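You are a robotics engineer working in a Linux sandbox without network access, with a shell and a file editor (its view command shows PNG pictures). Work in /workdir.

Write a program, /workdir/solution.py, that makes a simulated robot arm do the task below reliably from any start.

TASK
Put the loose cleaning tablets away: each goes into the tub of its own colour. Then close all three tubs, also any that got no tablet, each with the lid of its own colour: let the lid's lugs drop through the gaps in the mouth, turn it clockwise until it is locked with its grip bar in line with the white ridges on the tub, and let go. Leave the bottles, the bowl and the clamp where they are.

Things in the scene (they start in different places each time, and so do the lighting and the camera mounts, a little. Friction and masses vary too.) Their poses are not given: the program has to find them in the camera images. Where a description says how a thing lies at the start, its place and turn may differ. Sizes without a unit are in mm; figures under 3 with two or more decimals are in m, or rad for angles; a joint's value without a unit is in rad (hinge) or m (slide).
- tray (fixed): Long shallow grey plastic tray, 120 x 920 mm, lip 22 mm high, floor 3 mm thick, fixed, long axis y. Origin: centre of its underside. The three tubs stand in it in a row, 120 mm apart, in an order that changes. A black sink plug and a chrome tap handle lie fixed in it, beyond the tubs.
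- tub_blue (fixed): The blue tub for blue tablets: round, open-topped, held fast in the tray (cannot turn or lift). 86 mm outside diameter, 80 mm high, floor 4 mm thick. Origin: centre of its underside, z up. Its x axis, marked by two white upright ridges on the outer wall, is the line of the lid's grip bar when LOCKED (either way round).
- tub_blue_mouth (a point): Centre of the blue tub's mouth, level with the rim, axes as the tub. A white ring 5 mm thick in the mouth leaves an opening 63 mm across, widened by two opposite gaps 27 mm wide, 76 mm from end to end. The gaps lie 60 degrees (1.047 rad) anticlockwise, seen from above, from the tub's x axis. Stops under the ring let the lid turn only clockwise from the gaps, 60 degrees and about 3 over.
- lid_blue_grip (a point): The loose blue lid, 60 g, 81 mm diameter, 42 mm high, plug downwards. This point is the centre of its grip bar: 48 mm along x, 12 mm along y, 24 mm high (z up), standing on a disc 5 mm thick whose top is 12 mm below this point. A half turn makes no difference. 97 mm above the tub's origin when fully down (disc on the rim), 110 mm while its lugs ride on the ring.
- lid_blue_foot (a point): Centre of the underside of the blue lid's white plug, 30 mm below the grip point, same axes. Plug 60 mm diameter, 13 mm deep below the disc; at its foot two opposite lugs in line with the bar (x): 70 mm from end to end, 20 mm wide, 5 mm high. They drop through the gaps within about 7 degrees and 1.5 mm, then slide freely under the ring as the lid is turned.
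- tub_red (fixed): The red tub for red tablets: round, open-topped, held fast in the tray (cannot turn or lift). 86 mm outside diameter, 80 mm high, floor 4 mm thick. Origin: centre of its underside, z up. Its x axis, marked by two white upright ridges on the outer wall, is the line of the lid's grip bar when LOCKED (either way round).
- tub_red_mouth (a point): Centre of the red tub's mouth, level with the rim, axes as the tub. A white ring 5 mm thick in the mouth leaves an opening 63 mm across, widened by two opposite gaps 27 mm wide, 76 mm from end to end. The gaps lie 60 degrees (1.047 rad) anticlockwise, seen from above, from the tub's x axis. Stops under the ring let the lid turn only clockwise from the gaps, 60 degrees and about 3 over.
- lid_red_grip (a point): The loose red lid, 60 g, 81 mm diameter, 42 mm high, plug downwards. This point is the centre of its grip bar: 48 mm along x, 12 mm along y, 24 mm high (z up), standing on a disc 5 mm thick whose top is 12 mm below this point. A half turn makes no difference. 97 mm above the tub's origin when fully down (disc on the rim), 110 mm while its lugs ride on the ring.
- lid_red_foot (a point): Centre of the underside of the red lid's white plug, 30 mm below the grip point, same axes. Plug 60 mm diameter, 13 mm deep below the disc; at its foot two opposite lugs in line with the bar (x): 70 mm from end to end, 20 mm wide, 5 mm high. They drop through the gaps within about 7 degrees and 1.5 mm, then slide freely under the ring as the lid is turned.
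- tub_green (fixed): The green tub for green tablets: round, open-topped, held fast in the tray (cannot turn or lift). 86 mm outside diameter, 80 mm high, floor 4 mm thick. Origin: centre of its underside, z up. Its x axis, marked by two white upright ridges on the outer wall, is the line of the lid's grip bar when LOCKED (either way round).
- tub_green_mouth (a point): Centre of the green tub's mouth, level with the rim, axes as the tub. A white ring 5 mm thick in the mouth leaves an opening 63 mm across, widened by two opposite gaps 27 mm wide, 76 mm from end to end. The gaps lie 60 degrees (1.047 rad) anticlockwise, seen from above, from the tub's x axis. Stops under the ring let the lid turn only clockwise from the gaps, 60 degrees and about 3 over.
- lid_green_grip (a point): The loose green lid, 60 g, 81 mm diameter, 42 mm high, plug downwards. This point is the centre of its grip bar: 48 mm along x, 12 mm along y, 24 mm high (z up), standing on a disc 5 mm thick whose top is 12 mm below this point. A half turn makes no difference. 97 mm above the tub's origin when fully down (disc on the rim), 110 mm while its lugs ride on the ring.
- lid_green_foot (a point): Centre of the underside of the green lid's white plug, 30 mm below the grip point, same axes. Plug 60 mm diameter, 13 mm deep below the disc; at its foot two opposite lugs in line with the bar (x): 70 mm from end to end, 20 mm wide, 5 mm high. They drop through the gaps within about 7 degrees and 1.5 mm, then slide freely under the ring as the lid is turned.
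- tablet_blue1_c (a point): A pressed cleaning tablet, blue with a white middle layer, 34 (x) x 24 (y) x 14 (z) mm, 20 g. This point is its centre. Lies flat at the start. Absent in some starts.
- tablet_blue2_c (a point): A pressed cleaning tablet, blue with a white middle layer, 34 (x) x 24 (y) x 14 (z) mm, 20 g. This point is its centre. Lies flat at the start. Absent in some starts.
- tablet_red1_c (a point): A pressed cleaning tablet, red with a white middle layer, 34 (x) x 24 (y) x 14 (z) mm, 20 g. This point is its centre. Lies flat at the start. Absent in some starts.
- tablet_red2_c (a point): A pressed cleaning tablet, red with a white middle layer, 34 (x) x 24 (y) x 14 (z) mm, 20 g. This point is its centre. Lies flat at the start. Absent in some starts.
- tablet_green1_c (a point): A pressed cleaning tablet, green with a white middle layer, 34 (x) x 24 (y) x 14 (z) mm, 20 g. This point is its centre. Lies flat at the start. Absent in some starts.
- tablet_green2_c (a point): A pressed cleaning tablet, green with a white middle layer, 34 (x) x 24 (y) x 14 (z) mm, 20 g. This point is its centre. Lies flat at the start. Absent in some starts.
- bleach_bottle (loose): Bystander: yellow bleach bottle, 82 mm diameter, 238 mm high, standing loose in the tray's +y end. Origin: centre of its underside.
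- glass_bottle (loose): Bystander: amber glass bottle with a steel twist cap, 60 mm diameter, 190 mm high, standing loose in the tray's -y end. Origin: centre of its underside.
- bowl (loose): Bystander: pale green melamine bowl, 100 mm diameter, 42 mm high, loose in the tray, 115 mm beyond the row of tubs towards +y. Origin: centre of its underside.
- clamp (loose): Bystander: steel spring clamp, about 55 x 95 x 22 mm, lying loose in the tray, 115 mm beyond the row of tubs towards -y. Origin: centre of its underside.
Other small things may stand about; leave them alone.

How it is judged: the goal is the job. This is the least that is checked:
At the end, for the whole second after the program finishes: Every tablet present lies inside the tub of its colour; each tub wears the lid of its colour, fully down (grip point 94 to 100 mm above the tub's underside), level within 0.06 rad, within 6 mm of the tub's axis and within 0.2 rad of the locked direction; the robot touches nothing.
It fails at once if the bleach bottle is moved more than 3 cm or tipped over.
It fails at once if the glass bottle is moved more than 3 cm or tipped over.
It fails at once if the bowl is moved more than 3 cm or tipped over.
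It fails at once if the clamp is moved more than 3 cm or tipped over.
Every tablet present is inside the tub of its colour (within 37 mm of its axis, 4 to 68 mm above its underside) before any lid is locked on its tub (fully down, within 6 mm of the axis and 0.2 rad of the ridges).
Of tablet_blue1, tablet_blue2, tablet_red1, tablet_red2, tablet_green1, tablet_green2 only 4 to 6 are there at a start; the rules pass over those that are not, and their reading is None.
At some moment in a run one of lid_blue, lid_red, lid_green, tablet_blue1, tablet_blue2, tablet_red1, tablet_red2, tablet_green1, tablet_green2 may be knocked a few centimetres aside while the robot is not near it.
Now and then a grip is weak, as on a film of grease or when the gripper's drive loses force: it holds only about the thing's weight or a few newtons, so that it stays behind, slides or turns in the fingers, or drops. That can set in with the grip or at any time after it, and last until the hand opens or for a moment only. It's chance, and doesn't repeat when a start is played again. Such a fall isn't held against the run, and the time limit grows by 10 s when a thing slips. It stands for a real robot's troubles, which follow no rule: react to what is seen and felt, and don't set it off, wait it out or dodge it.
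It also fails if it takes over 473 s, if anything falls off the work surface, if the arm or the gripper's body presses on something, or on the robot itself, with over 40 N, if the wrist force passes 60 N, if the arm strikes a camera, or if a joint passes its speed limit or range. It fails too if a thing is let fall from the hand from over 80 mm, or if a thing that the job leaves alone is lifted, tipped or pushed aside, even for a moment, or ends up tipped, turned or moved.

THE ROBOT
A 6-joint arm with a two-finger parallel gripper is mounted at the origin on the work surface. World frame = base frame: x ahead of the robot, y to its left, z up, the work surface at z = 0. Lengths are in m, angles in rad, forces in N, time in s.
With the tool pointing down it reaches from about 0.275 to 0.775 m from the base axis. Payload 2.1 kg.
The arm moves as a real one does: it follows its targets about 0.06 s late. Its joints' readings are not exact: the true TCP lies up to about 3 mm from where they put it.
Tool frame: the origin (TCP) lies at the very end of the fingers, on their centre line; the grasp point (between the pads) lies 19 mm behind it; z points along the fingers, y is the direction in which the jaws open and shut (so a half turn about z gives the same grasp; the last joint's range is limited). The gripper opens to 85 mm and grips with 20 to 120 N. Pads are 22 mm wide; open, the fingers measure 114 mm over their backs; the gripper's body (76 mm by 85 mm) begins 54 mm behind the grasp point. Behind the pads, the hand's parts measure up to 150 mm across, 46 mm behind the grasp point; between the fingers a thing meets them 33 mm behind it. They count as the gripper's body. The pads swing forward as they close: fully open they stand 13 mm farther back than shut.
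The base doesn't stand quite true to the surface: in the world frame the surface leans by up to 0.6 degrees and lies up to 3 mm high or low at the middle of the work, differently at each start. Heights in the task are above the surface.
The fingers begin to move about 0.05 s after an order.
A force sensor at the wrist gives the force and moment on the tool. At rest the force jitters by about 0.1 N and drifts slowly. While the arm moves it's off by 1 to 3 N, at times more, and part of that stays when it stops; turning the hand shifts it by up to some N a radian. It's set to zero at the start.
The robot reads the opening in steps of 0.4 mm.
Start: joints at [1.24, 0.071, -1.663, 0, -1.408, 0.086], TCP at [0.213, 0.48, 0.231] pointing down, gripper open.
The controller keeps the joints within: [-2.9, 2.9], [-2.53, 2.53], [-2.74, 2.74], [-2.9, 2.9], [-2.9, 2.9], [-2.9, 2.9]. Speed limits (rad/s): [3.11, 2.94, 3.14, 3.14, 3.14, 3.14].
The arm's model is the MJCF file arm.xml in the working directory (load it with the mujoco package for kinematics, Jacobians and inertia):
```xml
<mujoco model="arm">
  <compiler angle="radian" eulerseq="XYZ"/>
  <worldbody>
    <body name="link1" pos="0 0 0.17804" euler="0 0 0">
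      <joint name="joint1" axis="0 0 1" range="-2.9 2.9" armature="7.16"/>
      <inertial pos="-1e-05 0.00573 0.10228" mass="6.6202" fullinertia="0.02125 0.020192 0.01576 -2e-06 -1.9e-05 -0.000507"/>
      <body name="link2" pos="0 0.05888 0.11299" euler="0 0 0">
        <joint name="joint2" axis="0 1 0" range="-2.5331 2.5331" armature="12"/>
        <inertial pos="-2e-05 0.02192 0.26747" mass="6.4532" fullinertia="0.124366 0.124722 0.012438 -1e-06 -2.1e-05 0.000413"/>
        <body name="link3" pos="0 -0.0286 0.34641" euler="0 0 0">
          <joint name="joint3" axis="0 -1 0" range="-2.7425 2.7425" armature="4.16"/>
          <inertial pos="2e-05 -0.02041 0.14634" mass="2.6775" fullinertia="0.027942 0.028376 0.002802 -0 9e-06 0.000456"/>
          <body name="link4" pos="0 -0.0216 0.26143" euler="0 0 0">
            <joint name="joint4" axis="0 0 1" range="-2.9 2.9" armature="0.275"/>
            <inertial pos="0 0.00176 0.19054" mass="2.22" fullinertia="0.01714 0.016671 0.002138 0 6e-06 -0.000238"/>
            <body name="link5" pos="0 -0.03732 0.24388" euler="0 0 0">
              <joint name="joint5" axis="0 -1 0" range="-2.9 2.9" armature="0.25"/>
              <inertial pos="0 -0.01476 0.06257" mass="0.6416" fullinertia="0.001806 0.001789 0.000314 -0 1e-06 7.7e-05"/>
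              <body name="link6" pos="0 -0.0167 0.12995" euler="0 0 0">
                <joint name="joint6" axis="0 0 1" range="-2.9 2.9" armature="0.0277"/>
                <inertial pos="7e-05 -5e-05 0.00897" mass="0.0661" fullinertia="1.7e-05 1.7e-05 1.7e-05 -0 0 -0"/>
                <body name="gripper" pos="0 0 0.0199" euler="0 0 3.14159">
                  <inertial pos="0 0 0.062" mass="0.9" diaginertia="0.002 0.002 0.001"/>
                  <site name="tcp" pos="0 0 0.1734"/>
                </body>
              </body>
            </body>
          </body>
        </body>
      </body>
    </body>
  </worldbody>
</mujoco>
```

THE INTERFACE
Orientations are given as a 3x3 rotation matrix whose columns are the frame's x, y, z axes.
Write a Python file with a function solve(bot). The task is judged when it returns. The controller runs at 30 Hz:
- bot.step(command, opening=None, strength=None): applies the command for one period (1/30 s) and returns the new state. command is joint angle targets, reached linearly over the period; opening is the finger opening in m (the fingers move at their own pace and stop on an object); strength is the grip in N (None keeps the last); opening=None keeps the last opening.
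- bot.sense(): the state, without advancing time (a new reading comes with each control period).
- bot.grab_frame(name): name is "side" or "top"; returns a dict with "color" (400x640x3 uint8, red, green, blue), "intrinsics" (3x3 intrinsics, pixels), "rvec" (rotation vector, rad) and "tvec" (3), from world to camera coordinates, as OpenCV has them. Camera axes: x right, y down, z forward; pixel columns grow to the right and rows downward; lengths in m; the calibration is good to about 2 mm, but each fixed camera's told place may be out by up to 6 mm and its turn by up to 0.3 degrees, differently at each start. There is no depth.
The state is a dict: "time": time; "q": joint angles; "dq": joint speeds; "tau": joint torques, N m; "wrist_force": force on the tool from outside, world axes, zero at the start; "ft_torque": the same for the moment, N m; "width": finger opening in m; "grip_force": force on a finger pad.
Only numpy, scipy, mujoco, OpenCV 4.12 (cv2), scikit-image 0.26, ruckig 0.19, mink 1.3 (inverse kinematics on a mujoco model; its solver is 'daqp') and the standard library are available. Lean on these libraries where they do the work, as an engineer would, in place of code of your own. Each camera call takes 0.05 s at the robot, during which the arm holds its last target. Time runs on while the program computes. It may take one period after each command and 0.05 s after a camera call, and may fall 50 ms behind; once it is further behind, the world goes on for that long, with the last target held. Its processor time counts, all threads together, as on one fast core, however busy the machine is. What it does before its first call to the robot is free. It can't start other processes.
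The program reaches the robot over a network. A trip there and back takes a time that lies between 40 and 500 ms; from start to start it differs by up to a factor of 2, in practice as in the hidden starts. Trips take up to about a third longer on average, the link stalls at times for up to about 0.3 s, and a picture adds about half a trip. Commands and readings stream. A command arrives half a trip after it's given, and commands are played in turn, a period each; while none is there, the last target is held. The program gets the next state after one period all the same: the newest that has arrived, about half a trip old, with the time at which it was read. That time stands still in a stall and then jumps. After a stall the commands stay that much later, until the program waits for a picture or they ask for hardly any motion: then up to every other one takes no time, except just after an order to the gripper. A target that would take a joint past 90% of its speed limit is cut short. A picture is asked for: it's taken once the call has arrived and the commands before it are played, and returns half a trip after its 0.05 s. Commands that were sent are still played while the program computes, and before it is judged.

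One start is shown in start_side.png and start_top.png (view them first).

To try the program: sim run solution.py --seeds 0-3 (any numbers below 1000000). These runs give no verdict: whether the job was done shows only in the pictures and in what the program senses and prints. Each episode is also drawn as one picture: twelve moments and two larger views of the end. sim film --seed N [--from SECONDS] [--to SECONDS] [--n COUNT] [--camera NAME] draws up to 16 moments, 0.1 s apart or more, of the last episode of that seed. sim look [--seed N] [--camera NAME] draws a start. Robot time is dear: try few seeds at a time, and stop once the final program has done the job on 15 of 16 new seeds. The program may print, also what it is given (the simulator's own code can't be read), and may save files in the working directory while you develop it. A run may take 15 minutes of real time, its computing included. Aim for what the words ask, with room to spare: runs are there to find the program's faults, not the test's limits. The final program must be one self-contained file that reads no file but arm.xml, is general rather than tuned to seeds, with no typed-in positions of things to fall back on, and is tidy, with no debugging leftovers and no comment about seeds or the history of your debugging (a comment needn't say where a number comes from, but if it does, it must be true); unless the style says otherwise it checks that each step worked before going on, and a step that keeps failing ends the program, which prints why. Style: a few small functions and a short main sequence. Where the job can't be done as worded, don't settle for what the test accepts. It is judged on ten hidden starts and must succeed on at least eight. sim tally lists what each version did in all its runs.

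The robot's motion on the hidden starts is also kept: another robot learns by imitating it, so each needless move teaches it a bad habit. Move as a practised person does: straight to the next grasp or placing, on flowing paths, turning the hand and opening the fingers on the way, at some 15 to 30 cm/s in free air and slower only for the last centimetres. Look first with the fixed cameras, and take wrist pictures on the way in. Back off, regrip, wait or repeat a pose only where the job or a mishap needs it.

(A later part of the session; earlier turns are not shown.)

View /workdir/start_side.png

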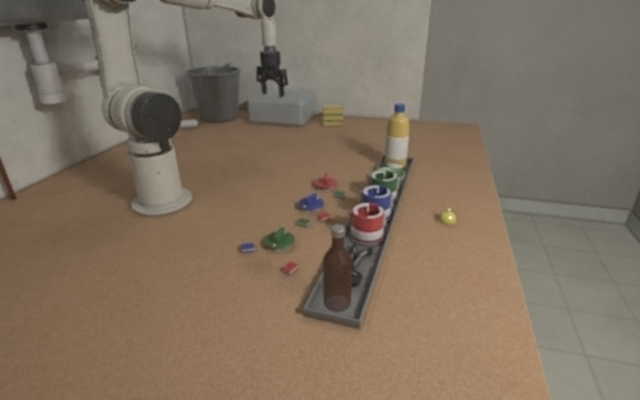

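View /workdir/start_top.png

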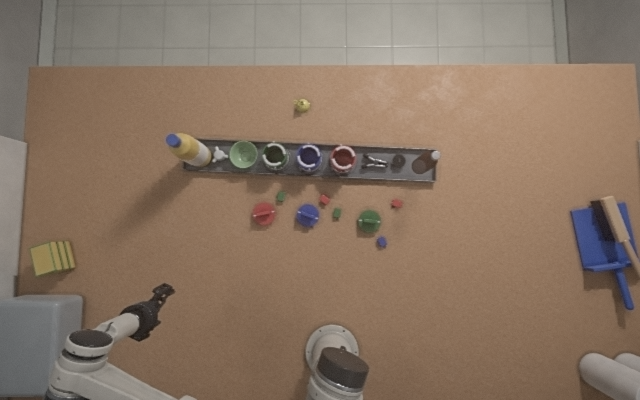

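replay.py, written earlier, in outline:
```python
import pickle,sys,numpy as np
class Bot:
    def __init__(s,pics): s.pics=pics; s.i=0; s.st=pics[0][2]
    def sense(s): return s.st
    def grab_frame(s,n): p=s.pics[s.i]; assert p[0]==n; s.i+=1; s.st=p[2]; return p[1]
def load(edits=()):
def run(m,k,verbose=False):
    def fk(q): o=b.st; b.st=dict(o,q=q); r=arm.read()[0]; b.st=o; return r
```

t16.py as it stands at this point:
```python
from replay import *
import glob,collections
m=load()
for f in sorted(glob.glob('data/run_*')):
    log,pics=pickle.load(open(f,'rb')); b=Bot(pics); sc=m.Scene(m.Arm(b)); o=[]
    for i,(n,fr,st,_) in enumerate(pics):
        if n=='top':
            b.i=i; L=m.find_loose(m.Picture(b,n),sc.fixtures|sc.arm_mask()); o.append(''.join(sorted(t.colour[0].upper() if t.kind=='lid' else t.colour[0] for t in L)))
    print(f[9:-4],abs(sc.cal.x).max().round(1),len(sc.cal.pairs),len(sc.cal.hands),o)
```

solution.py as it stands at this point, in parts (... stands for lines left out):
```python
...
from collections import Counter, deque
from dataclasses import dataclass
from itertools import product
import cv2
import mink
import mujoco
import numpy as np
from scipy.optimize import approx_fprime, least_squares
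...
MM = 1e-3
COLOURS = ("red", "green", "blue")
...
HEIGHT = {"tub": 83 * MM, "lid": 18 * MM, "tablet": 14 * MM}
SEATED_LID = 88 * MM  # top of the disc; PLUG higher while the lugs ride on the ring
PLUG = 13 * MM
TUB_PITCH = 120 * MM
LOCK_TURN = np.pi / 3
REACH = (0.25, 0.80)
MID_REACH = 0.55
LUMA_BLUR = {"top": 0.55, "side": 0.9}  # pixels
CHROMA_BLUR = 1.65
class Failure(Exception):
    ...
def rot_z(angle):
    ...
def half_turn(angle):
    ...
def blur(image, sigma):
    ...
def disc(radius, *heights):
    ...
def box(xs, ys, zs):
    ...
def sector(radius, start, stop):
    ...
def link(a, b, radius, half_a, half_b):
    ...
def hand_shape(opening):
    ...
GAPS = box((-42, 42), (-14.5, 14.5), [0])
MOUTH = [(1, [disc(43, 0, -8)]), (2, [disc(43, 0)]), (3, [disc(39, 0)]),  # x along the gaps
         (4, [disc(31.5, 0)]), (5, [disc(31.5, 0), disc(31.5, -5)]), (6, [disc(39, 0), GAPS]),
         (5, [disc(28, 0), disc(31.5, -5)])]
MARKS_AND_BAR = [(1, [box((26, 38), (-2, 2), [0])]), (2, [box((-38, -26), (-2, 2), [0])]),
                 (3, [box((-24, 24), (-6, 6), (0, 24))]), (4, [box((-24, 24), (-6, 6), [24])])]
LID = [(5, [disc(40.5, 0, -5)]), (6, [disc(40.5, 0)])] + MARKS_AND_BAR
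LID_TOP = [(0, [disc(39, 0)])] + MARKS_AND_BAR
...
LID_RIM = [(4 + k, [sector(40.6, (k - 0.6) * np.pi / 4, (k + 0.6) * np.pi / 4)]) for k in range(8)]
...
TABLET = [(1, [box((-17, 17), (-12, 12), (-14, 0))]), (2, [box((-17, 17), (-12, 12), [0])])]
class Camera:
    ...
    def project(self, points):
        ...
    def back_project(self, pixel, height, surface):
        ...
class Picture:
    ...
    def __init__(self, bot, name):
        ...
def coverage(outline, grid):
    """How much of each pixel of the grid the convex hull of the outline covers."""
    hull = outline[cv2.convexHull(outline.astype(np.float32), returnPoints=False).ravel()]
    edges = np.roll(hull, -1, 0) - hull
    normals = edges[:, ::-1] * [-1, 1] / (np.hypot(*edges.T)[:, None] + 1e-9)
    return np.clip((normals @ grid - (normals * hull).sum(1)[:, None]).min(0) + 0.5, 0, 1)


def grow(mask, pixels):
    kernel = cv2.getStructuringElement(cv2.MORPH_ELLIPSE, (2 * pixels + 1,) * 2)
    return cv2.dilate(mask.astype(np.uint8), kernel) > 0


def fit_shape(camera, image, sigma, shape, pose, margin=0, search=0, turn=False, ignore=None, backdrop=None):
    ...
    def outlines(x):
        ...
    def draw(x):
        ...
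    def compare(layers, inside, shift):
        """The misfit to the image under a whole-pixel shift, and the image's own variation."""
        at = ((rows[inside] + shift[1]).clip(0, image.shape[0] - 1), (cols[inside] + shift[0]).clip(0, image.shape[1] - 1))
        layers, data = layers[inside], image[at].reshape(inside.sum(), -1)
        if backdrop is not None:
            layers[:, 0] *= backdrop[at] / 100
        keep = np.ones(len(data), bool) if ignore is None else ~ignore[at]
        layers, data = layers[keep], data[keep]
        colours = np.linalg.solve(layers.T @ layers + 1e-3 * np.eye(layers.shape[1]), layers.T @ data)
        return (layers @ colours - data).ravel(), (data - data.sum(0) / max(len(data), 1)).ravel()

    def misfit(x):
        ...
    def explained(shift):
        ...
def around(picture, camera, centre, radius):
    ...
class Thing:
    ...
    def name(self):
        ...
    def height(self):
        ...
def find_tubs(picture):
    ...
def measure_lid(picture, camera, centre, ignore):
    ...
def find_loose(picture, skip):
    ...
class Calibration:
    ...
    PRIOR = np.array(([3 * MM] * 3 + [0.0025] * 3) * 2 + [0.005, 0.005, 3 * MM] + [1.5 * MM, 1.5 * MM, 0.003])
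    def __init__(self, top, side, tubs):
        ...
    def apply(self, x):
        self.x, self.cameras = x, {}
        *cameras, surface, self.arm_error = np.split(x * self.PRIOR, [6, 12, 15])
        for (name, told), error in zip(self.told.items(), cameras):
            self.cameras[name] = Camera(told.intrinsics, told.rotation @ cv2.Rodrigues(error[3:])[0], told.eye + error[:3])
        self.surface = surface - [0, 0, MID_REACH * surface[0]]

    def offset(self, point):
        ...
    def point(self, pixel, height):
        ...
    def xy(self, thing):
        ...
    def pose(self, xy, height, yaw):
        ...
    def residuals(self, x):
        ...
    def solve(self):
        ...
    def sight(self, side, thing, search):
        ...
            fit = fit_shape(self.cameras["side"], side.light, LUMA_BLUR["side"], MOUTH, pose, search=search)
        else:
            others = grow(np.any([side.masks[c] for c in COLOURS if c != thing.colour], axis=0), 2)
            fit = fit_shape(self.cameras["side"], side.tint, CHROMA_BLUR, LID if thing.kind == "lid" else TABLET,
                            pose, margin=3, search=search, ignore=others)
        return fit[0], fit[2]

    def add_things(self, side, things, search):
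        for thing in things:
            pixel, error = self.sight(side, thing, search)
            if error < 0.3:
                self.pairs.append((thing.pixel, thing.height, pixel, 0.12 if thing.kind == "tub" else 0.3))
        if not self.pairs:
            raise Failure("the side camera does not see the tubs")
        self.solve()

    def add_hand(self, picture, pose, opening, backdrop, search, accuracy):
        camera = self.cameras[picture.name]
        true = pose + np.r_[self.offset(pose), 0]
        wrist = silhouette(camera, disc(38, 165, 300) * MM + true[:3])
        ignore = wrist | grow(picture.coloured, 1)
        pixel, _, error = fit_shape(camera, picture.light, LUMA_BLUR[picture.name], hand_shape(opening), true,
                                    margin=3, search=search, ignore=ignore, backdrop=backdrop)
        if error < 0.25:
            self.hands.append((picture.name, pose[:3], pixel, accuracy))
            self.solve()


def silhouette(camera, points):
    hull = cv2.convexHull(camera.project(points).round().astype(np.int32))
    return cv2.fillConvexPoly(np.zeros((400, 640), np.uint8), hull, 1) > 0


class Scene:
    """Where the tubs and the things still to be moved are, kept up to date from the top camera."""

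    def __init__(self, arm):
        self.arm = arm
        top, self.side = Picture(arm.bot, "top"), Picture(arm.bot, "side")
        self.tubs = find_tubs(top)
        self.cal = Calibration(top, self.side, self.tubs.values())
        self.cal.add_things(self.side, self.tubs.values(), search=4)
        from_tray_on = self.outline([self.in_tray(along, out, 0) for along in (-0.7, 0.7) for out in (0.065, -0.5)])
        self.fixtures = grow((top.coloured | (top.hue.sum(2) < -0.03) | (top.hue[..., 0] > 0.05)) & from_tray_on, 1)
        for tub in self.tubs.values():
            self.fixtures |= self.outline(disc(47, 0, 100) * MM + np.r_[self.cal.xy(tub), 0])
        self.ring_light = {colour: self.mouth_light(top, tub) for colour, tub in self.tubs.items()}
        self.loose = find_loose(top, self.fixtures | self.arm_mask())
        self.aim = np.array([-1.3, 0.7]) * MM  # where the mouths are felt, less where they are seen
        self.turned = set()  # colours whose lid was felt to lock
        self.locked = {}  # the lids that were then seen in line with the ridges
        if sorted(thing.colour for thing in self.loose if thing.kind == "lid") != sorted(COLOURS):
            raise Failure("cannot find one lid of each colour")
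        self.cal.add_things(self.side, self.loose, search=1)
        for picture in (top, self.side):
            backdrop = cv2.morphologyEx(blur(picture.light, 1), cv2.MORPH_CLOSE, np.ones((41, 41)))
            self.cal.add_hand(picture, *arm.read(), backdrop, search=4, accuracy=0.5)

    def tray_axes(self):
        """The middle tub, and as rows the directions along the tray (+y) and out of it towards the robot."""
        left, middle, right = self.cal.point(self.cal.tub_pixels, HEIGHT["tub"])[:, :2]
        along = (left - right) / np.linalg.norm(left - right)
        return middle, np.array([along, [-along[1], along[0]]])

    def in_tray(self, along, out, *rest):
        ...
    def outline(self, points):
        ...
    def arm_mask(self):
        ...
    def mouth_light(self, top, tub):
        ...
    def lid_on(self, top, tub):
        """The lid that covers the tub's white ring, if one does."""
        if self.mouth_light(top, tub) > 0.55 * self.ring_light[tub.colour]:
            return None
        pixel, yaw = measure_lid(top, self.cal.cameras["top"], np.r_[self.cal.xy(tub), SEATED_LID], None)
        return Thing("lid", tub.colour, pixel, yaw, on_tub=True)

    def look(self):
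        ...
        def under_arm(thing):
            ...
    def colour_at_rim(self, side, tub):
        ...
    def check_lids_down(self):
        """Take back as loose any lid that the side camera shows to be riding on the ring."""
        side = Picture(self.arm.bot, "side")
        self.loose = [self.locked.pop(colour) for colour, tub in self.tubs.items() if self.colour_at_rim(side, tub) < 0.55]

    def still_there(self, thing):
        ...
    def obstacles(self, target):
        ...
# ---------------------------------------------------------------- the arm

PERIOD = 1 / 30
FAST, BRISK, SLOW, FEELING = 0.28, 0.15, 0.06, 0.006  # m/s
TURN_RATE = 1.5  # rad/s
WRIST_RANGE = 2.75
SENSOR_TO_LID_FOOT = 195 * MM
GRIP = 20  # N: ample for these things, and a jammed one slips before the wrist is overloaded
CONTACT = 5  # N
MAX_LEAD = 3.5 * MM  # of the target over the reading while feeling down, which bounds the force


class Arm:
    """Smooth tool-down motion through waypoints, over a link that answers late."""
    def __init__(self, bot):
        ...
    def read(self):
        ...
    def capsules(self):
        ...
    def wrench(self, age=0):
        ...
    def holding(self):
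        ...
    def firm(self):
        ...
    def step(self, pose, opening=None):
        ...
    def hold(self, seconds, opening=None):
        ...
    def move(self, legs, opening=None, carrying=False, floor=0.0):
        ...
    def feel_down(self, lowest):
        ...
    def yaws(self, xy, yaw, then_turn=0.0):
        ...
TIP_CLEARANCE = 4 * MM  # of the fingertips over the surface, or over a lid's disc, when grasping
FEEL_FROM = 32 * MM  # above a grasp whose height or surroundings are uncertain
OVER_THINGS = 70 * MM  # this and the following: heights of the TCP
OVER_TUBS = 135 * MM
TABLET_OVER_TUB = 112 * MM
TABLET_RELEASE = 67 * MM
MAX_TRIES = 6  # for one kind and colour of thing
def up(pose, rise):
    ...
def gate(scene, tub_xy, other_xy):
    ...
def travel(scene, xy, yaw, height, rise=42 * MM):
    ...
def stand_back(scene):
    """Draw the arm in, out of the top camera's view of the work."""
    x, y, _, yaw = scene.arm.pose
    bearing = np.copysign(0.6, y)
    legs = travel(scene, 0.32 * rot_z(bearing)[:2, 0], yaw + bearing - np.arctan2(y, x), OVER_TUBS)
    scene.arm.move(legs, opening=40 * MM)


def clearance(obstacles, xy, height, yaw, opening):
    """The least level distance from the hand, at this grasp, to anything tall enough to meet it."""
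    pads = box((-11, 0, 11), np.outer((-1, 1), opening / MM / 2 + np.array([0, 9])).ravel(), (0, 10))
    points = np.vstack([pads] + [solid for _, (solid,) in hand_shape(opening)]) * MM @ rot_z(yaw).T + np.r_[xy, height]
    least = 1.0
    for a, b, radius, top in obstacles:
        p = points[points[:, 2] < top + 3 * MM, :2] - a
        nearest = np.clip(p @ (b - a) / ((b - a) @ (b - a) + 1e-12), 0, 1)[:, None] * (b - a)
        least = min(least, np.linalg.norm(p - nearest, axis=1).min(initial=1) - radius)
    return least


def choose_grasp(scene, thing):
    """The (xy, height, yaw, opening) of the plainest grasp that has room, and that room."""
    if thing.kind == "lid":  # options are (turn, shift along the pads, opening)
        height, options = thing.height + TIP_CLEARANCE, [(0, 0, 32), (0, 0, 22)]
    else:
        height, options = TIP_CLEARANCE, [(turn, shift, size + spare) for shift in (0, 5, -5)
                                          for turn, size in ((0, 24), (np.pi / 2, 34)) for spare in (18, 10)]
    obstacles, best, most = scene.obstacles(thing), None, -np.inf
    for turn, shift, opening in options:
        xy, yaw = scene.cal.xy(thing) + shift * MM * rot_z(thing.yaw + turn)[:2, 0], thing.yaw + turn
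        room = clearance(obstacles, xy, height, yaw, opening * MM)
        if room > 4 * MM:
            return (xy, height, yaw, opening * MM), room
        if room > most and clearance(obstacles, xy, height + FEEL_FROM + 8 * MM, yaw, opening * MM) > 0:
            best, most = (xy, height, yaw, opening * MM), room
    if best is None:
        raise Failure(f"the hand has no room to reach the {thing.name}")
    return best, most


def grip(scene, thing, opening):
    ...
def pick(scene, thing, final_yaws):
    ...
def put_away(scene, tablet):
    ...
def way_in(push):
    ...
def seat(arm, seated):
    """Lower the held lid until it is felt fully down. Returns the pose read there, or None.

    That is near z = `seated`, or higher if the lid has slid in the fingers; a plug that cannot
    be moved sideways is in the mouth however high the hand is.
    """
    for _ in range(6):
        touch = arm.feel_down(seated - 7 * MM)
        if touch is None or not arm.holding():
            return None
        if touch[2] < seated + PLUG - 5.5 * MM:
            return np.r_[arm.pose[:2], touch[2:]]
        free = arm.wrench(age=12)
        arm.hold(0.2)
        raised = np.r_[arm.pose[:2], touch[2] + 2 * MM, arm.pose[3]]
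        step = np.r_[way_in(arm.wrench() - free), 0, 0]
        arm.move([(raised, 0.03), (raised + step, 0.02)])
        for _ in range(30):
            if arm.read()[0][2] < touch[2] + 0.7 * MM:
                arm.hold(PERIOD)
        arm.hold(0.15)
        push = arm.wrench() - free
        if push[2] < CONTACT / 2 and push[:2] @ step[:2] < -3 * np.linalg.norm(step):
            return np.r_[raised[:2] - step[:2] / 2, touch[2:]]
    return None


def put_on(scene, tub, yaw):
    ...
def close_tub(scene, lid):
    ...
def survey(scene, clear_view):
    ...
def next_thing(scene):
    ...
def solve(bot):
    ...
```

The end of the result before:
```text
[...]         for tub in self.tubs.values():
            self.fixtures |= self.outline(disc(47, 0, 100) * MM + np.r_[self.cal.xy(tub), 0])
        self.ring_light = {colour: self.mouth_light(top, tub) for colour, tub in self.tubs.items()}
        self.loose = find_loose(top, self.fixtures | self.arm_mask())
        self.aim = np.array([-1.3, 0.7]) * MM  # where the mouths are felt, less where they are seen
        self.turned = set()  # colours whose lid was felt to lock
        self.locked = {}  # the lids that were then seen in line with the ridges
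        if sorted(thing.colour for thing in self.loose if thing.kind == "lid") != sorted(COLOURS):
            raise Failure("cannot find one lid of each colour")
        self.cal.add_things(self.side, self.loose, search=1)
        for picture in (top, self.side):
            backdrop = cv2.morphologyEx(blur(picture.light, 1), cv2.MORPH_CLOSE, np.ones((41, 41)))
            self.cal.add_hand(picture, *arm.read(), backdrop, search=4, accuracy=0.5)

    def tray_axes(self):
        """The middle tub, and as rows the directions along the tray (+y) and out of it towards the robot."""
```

```bash
cd /workdir; python - <<'E'
s=open('solution.py').read()
def R(a,b):
    global s
    assert s.count(a)==1,a
    s=s.replace(a,b)
i=s.index('def silhouette'); j=s.index('class Scene'); sil=s[i:j]; s=s[:i]+s[j:]
sil=sil.replace('points):\n','points):\n    """The pixels that the convex hull of the points covers."""\n',1)
R('def grow(mask',sil+'def grow(mask')
R('''        at = ((rows[inside] + shift[1]).clip(0, image.shape[0] - 1), (cols[inside] + shift[0]).clip(0, image.shape[1] - 1))
''','''        at = ((rows[inside] + shift[1]).clip(0, image.shape[0] - 1),
              (cols[inside] + shift[0]).clip(0, image.shape[1] - 1))
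''')
R('''            self.cameras[name] = Camera(told.intrinsics, told.rotation @ cv2.Rodrigues(error[3:])[0], told.eye + error[:3])
''','''            rotation = told.rotation @ cv2.Rodrigues(error[3:])[0]
            self.cameras[name] = Camera(told.intrinsics, rotation, told.eye + error[:3])
''')
R('''        self.loose = [self.locked.pop(colour) for colour, tub in self.tubs.items() if self.colour_at_rim(side, tub) < 0.55]
''','''        self.loose = [self.locked.pop(colour) for colour, tub in self.tubs.items()
                      if self.colour_at_rim(side, tub) < 0.48]
''')
R('self.tubs.values(), search=4','self.tubs.values(), search=6')
R('backdrop, search=4','backdrop, search=5')
i=s.index('        from_tray_on = '); j=s.index('        self.ring_light')
s=s[:i]+'        self.fixtures = self.find_fixtures(top)\n'+s[j:]
R('''    def tray_axes(self):''','''    def find_fixtures(self, top):
        """The pixels of the tubs and of all else that has some colour in the tray and beyond it."""
        from_tray_on = self.outline([self.in_tray(along, out, 0) for along in (-0.7, 0.7) for out in (0.055, -0.5)])
        fixtures = grow((top.coloured | (top.hue.sum(2) < -0.03) | (top.hue[..., 0] > 0.07)) & from_tray_on, 1)
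        for tub in self.tubs.values():
            fixtures |= self.outline(disc(47, 0, 100) * MM + np.r_[self.cal.xy(tub), 0])
        return fixtures

    def tray_axes(self):''')
R('''    def add_things(self, side, things, search):
''','''    def add_things(self, side, things, search):
        """Use things that both cameras see."""
''')
R('''backdrop, search, accuracy):
''','''backdrop, search, accuracy):
        """Use the hand's outline in a picture taken at a pose."""
''')
R('# N: ample for these things, and a jammed one slips before the wrist is overloaded','# N')
R('seated - 7 * MM','seated - 8 * MM')
i=s.index('def clearance'); j=s.index('def choose_grasp')
s=s[:i]+'''def hand_points(xy, height, yaw, opening):
    pads = box((-11, 0, 11), np.outer((-1, 1), opening / MM / 2 + np.array([0, 9])).ravel(), (0, 10))
    return np.vstack([pads] + [solid for _, (solid,) in hand_shape(opening)]) * MM @ rot_z(yaw).T + np.r_[xy, height]


def clearance(obstacles, points):
    """The least level distance from the points to any obstacle tall enough to meet them."""
    least = 1.0
    for a, b, radius, top in obstacles:
        p = points[points[:, 2] < top + 3 * MM, :2] - a
        nearest = np.clip(p @ (b - a) / ((b - a) @ (b - a) + 1e-12), 0, 1)[:, None] * (b - a)
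        least = min(least, np.linalg.norm(p - nearest, axis=1).min(initial=1) - radius)
    return least


'''+s[j:]
i=s.index('    obstacles, best, most ='); j=s.index('    if best is None')
s=s[:i]+'''    obstacles, centre = scene.obstacles(thing), scene.cal.xy(thing)
    core = disc(34 if thing.kind == "lid" else 5, 0) * MM + np.r_[centre, height]  # overlaps whatever it lies on
    best, most = None, -np.inf
    for turn, shift, opening in options:
        yaw = thing.yaw + turn
        grasp = centre + shift * MM * rot_z(yaw)[:2, 0], height, yaw, opening * MM
        hand = hand_points(*grasp)
        room = clearance(obstacles, np.r_[hand, core])
        if room > 4 * MM:
            return grasp, room
        if room > most and clearance(obstacles, hand + [0, 0, FEEL_FROM + 8 * MM]) > 0:
            best, most = grasp, room
'''+s[j:]
R('''(0, 0, 32), (0, 0, 22)]''','''(0, 0, 32), (0, 0, 22)]''')
R('np.r_[centre, height]  # overlaps','np.r_[centre, thing.height - 5 * MM]  # overlaps')
open('solution.py','w').write(s)
E
awk 'length>120' solution.py; wc -l solution.py
cat > t21.py <<'E'
from replay import *
import glob
m=load()
for f in sorted(glob.glob('data/run_*')):
    log,pics=pickle.load(open(f,'rb')); b=Bot(pics); sc=m.Scene(m.Arm(b)); cal=sc.cal; t=m.next_thing(sc); p0=cal.pose(cal.xy(t),0,0); u=sc.tubs[t.colour]; u1=None
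    room=min(m.choose_grasp(sc,x)[1] for x in sc.loose); last={x.colour:x for x in sc.loose if x.kind=='lid'}; dy=[0]; dp=[0]
    px=np.argwhere(sc.fixtures)[:,::-1]; mid,ax=sc.tray_axes(); w=(cal.point(px,np.zeros(len(px)))[:,:2]-mid)@ax.T
    for i,(n,fr,st,_) in enumerate(pics[2:],2):
        b.i=i; P=m.Picture(b,n); pose,wd=sc.arm.read()
        if n=='top':
            for x in m.find_loose(P,sc.fixtures|sc.arm_mask()):
                if x.kind=='lid':
                    d=np.linalg.norm(x.pixel-last[x.colour].pixel)
                    if d<1.5: dy.append(abs(np.degrees(m.half_turn(x.yaw-last[x.colour].yaw)))); dp.append(d*3.6)
        elif pose[2]<.04 and wd>.009:
            cal.add_hand(P,pose,wd,sc.side.light,1,.18)
            if u1 is None: u1=cal.pose(cal.xy(u),.083,0)
    print(f[9:-4].ljust(7),'first grasp err',(p0-cal.pose(cal.xy(t),0,0))[:3]*1e3,'first tub err',(u1-cal.pose(cal.xy(u),.083,0))[:3]*1e3,'maxx %.1f room %.0f lid dyaw %.1f dpos %.1f fixture out %.0f'%(abs(cal.x).max(),room*1e3,max(dy),max(dp),w[:,1].max()*1e3))
E
OMP_NUM_THREADS=1 python t21.py
```

```text
    core = disc(34 if thing.kind == "lid" else 5, 0) * MM + np.r_[centre, thing.height - 5 * MM]  # overlaps whatever it lies on
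878 solution.py
1069    first grasp err [-0.28  0.74 -0.12] first tub err [-0.18  1.21  0.25] maxx 1.3 room 10 lid dyaw 0.4 dpos 0.3 fixture out 55
153921  first grasp err [-0.28 -0.3  -0.63] first tub err [ 0.42 -0.27 -0.59] maxx 1.3 room 17 lid dyaw 0.5 dpos 0.5 fixture out 57
164262  first grasp err [-0.29  0.27 -0.34] first tub err [-0.03  0.47 -0.24] maxx 1.7 room 17 lid dyaw 0.7 dpos 0.8 fixture out 55
172113  first grasp err [-0.43 -0.23 -0.34] first tub err [ 0.43 -0.02 -0.04] maxx 1.7 room 10 lid dyaw 3.5 dpos 0.3 fixture out 50
20072   first grasp err [-0.22 -0.22 -1.22] first tub err [ 0.98  0.03 -0.85] maxx 1.9 room 23 lid dyaw 1.0 dpos 0.2 fixture out 57
204557  first grasp err [-0.96 -0.34 -0.48] first tub err [ 0.06  0.22 -0.88] maxx 1.7 room 10 lid dyaw 0.3 dpos 0.5 fixture out 53
232907  first grasp err [-1.44 -0.49 -2.  ] first tub err [ 0.71  0.19 -1.02] maxx 1.6 room 10 lid dyaw 1.7 dpos 0.2 fixture out 56
269655  first grasp err [-0.37  0.12 -1.11] first tub err [ 1.6   0.34 -1.11] maxx 1.9 room 18 lid dyaw 4.5 dpos 0.6 fixture out 55
278436  first grasp err [-0.57 -0.42 -0.36] first tub err [0.79 0.11 0.05] maxx 1.8 room 13 lid dyaw 0.4 dpos 0.5 fixture out 55
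298050  first grasp err [-0.63 -0.12 -0.67] first tub err [-0.01  0.72  0.15] maxx 2.1 room 8 lid dyaw 1.1 dpos 0.4 fixture out 58
302375  first grasp err [-0.77 -0.48 -1.13] first tub err [ 0.34  0.2  -0.95] maxx 2.1 room 13 lid dyaw 0.8 dpos 0.4 fixture out 50
348684  first grasp err [-0.36  1.2  -2.61] first tub err [ 0.89  2.31 -0.81] maxx 1.6 room 8 lid dyaw 1.3 dpos 0.6 fixture out 55
357083  first grasp err [-0.36 -0.81  1.52] first tub err [ 0.22 -0.8   0.  ] maxx 1.5 room 10 lid dyaw 0.6 dpos 0.3 fixture out 55
466713  first grasp err [-0.15  0.3  -1.37] first tub err [ 0.92  0.89 -1.48] maxx 2.1 room 11 lid dyaw 2.6 dpos 0.1 fixture out 59
56895   first grasp err [-0.46 -0.54 -0.96] first tub err [ 0.52 -1.04 -2.13] maxx 2.3 room 17 lid dyaw 0.4 dpos 1.4 fixture out 59
71267   first grasp err [-0.28 -0.46 -1.23] first tub err [ 1.08 -0.57 -0.36] maxx 3.0 room 15 lid dyaw 1.3 dpos 0.2 fixture out 56
```

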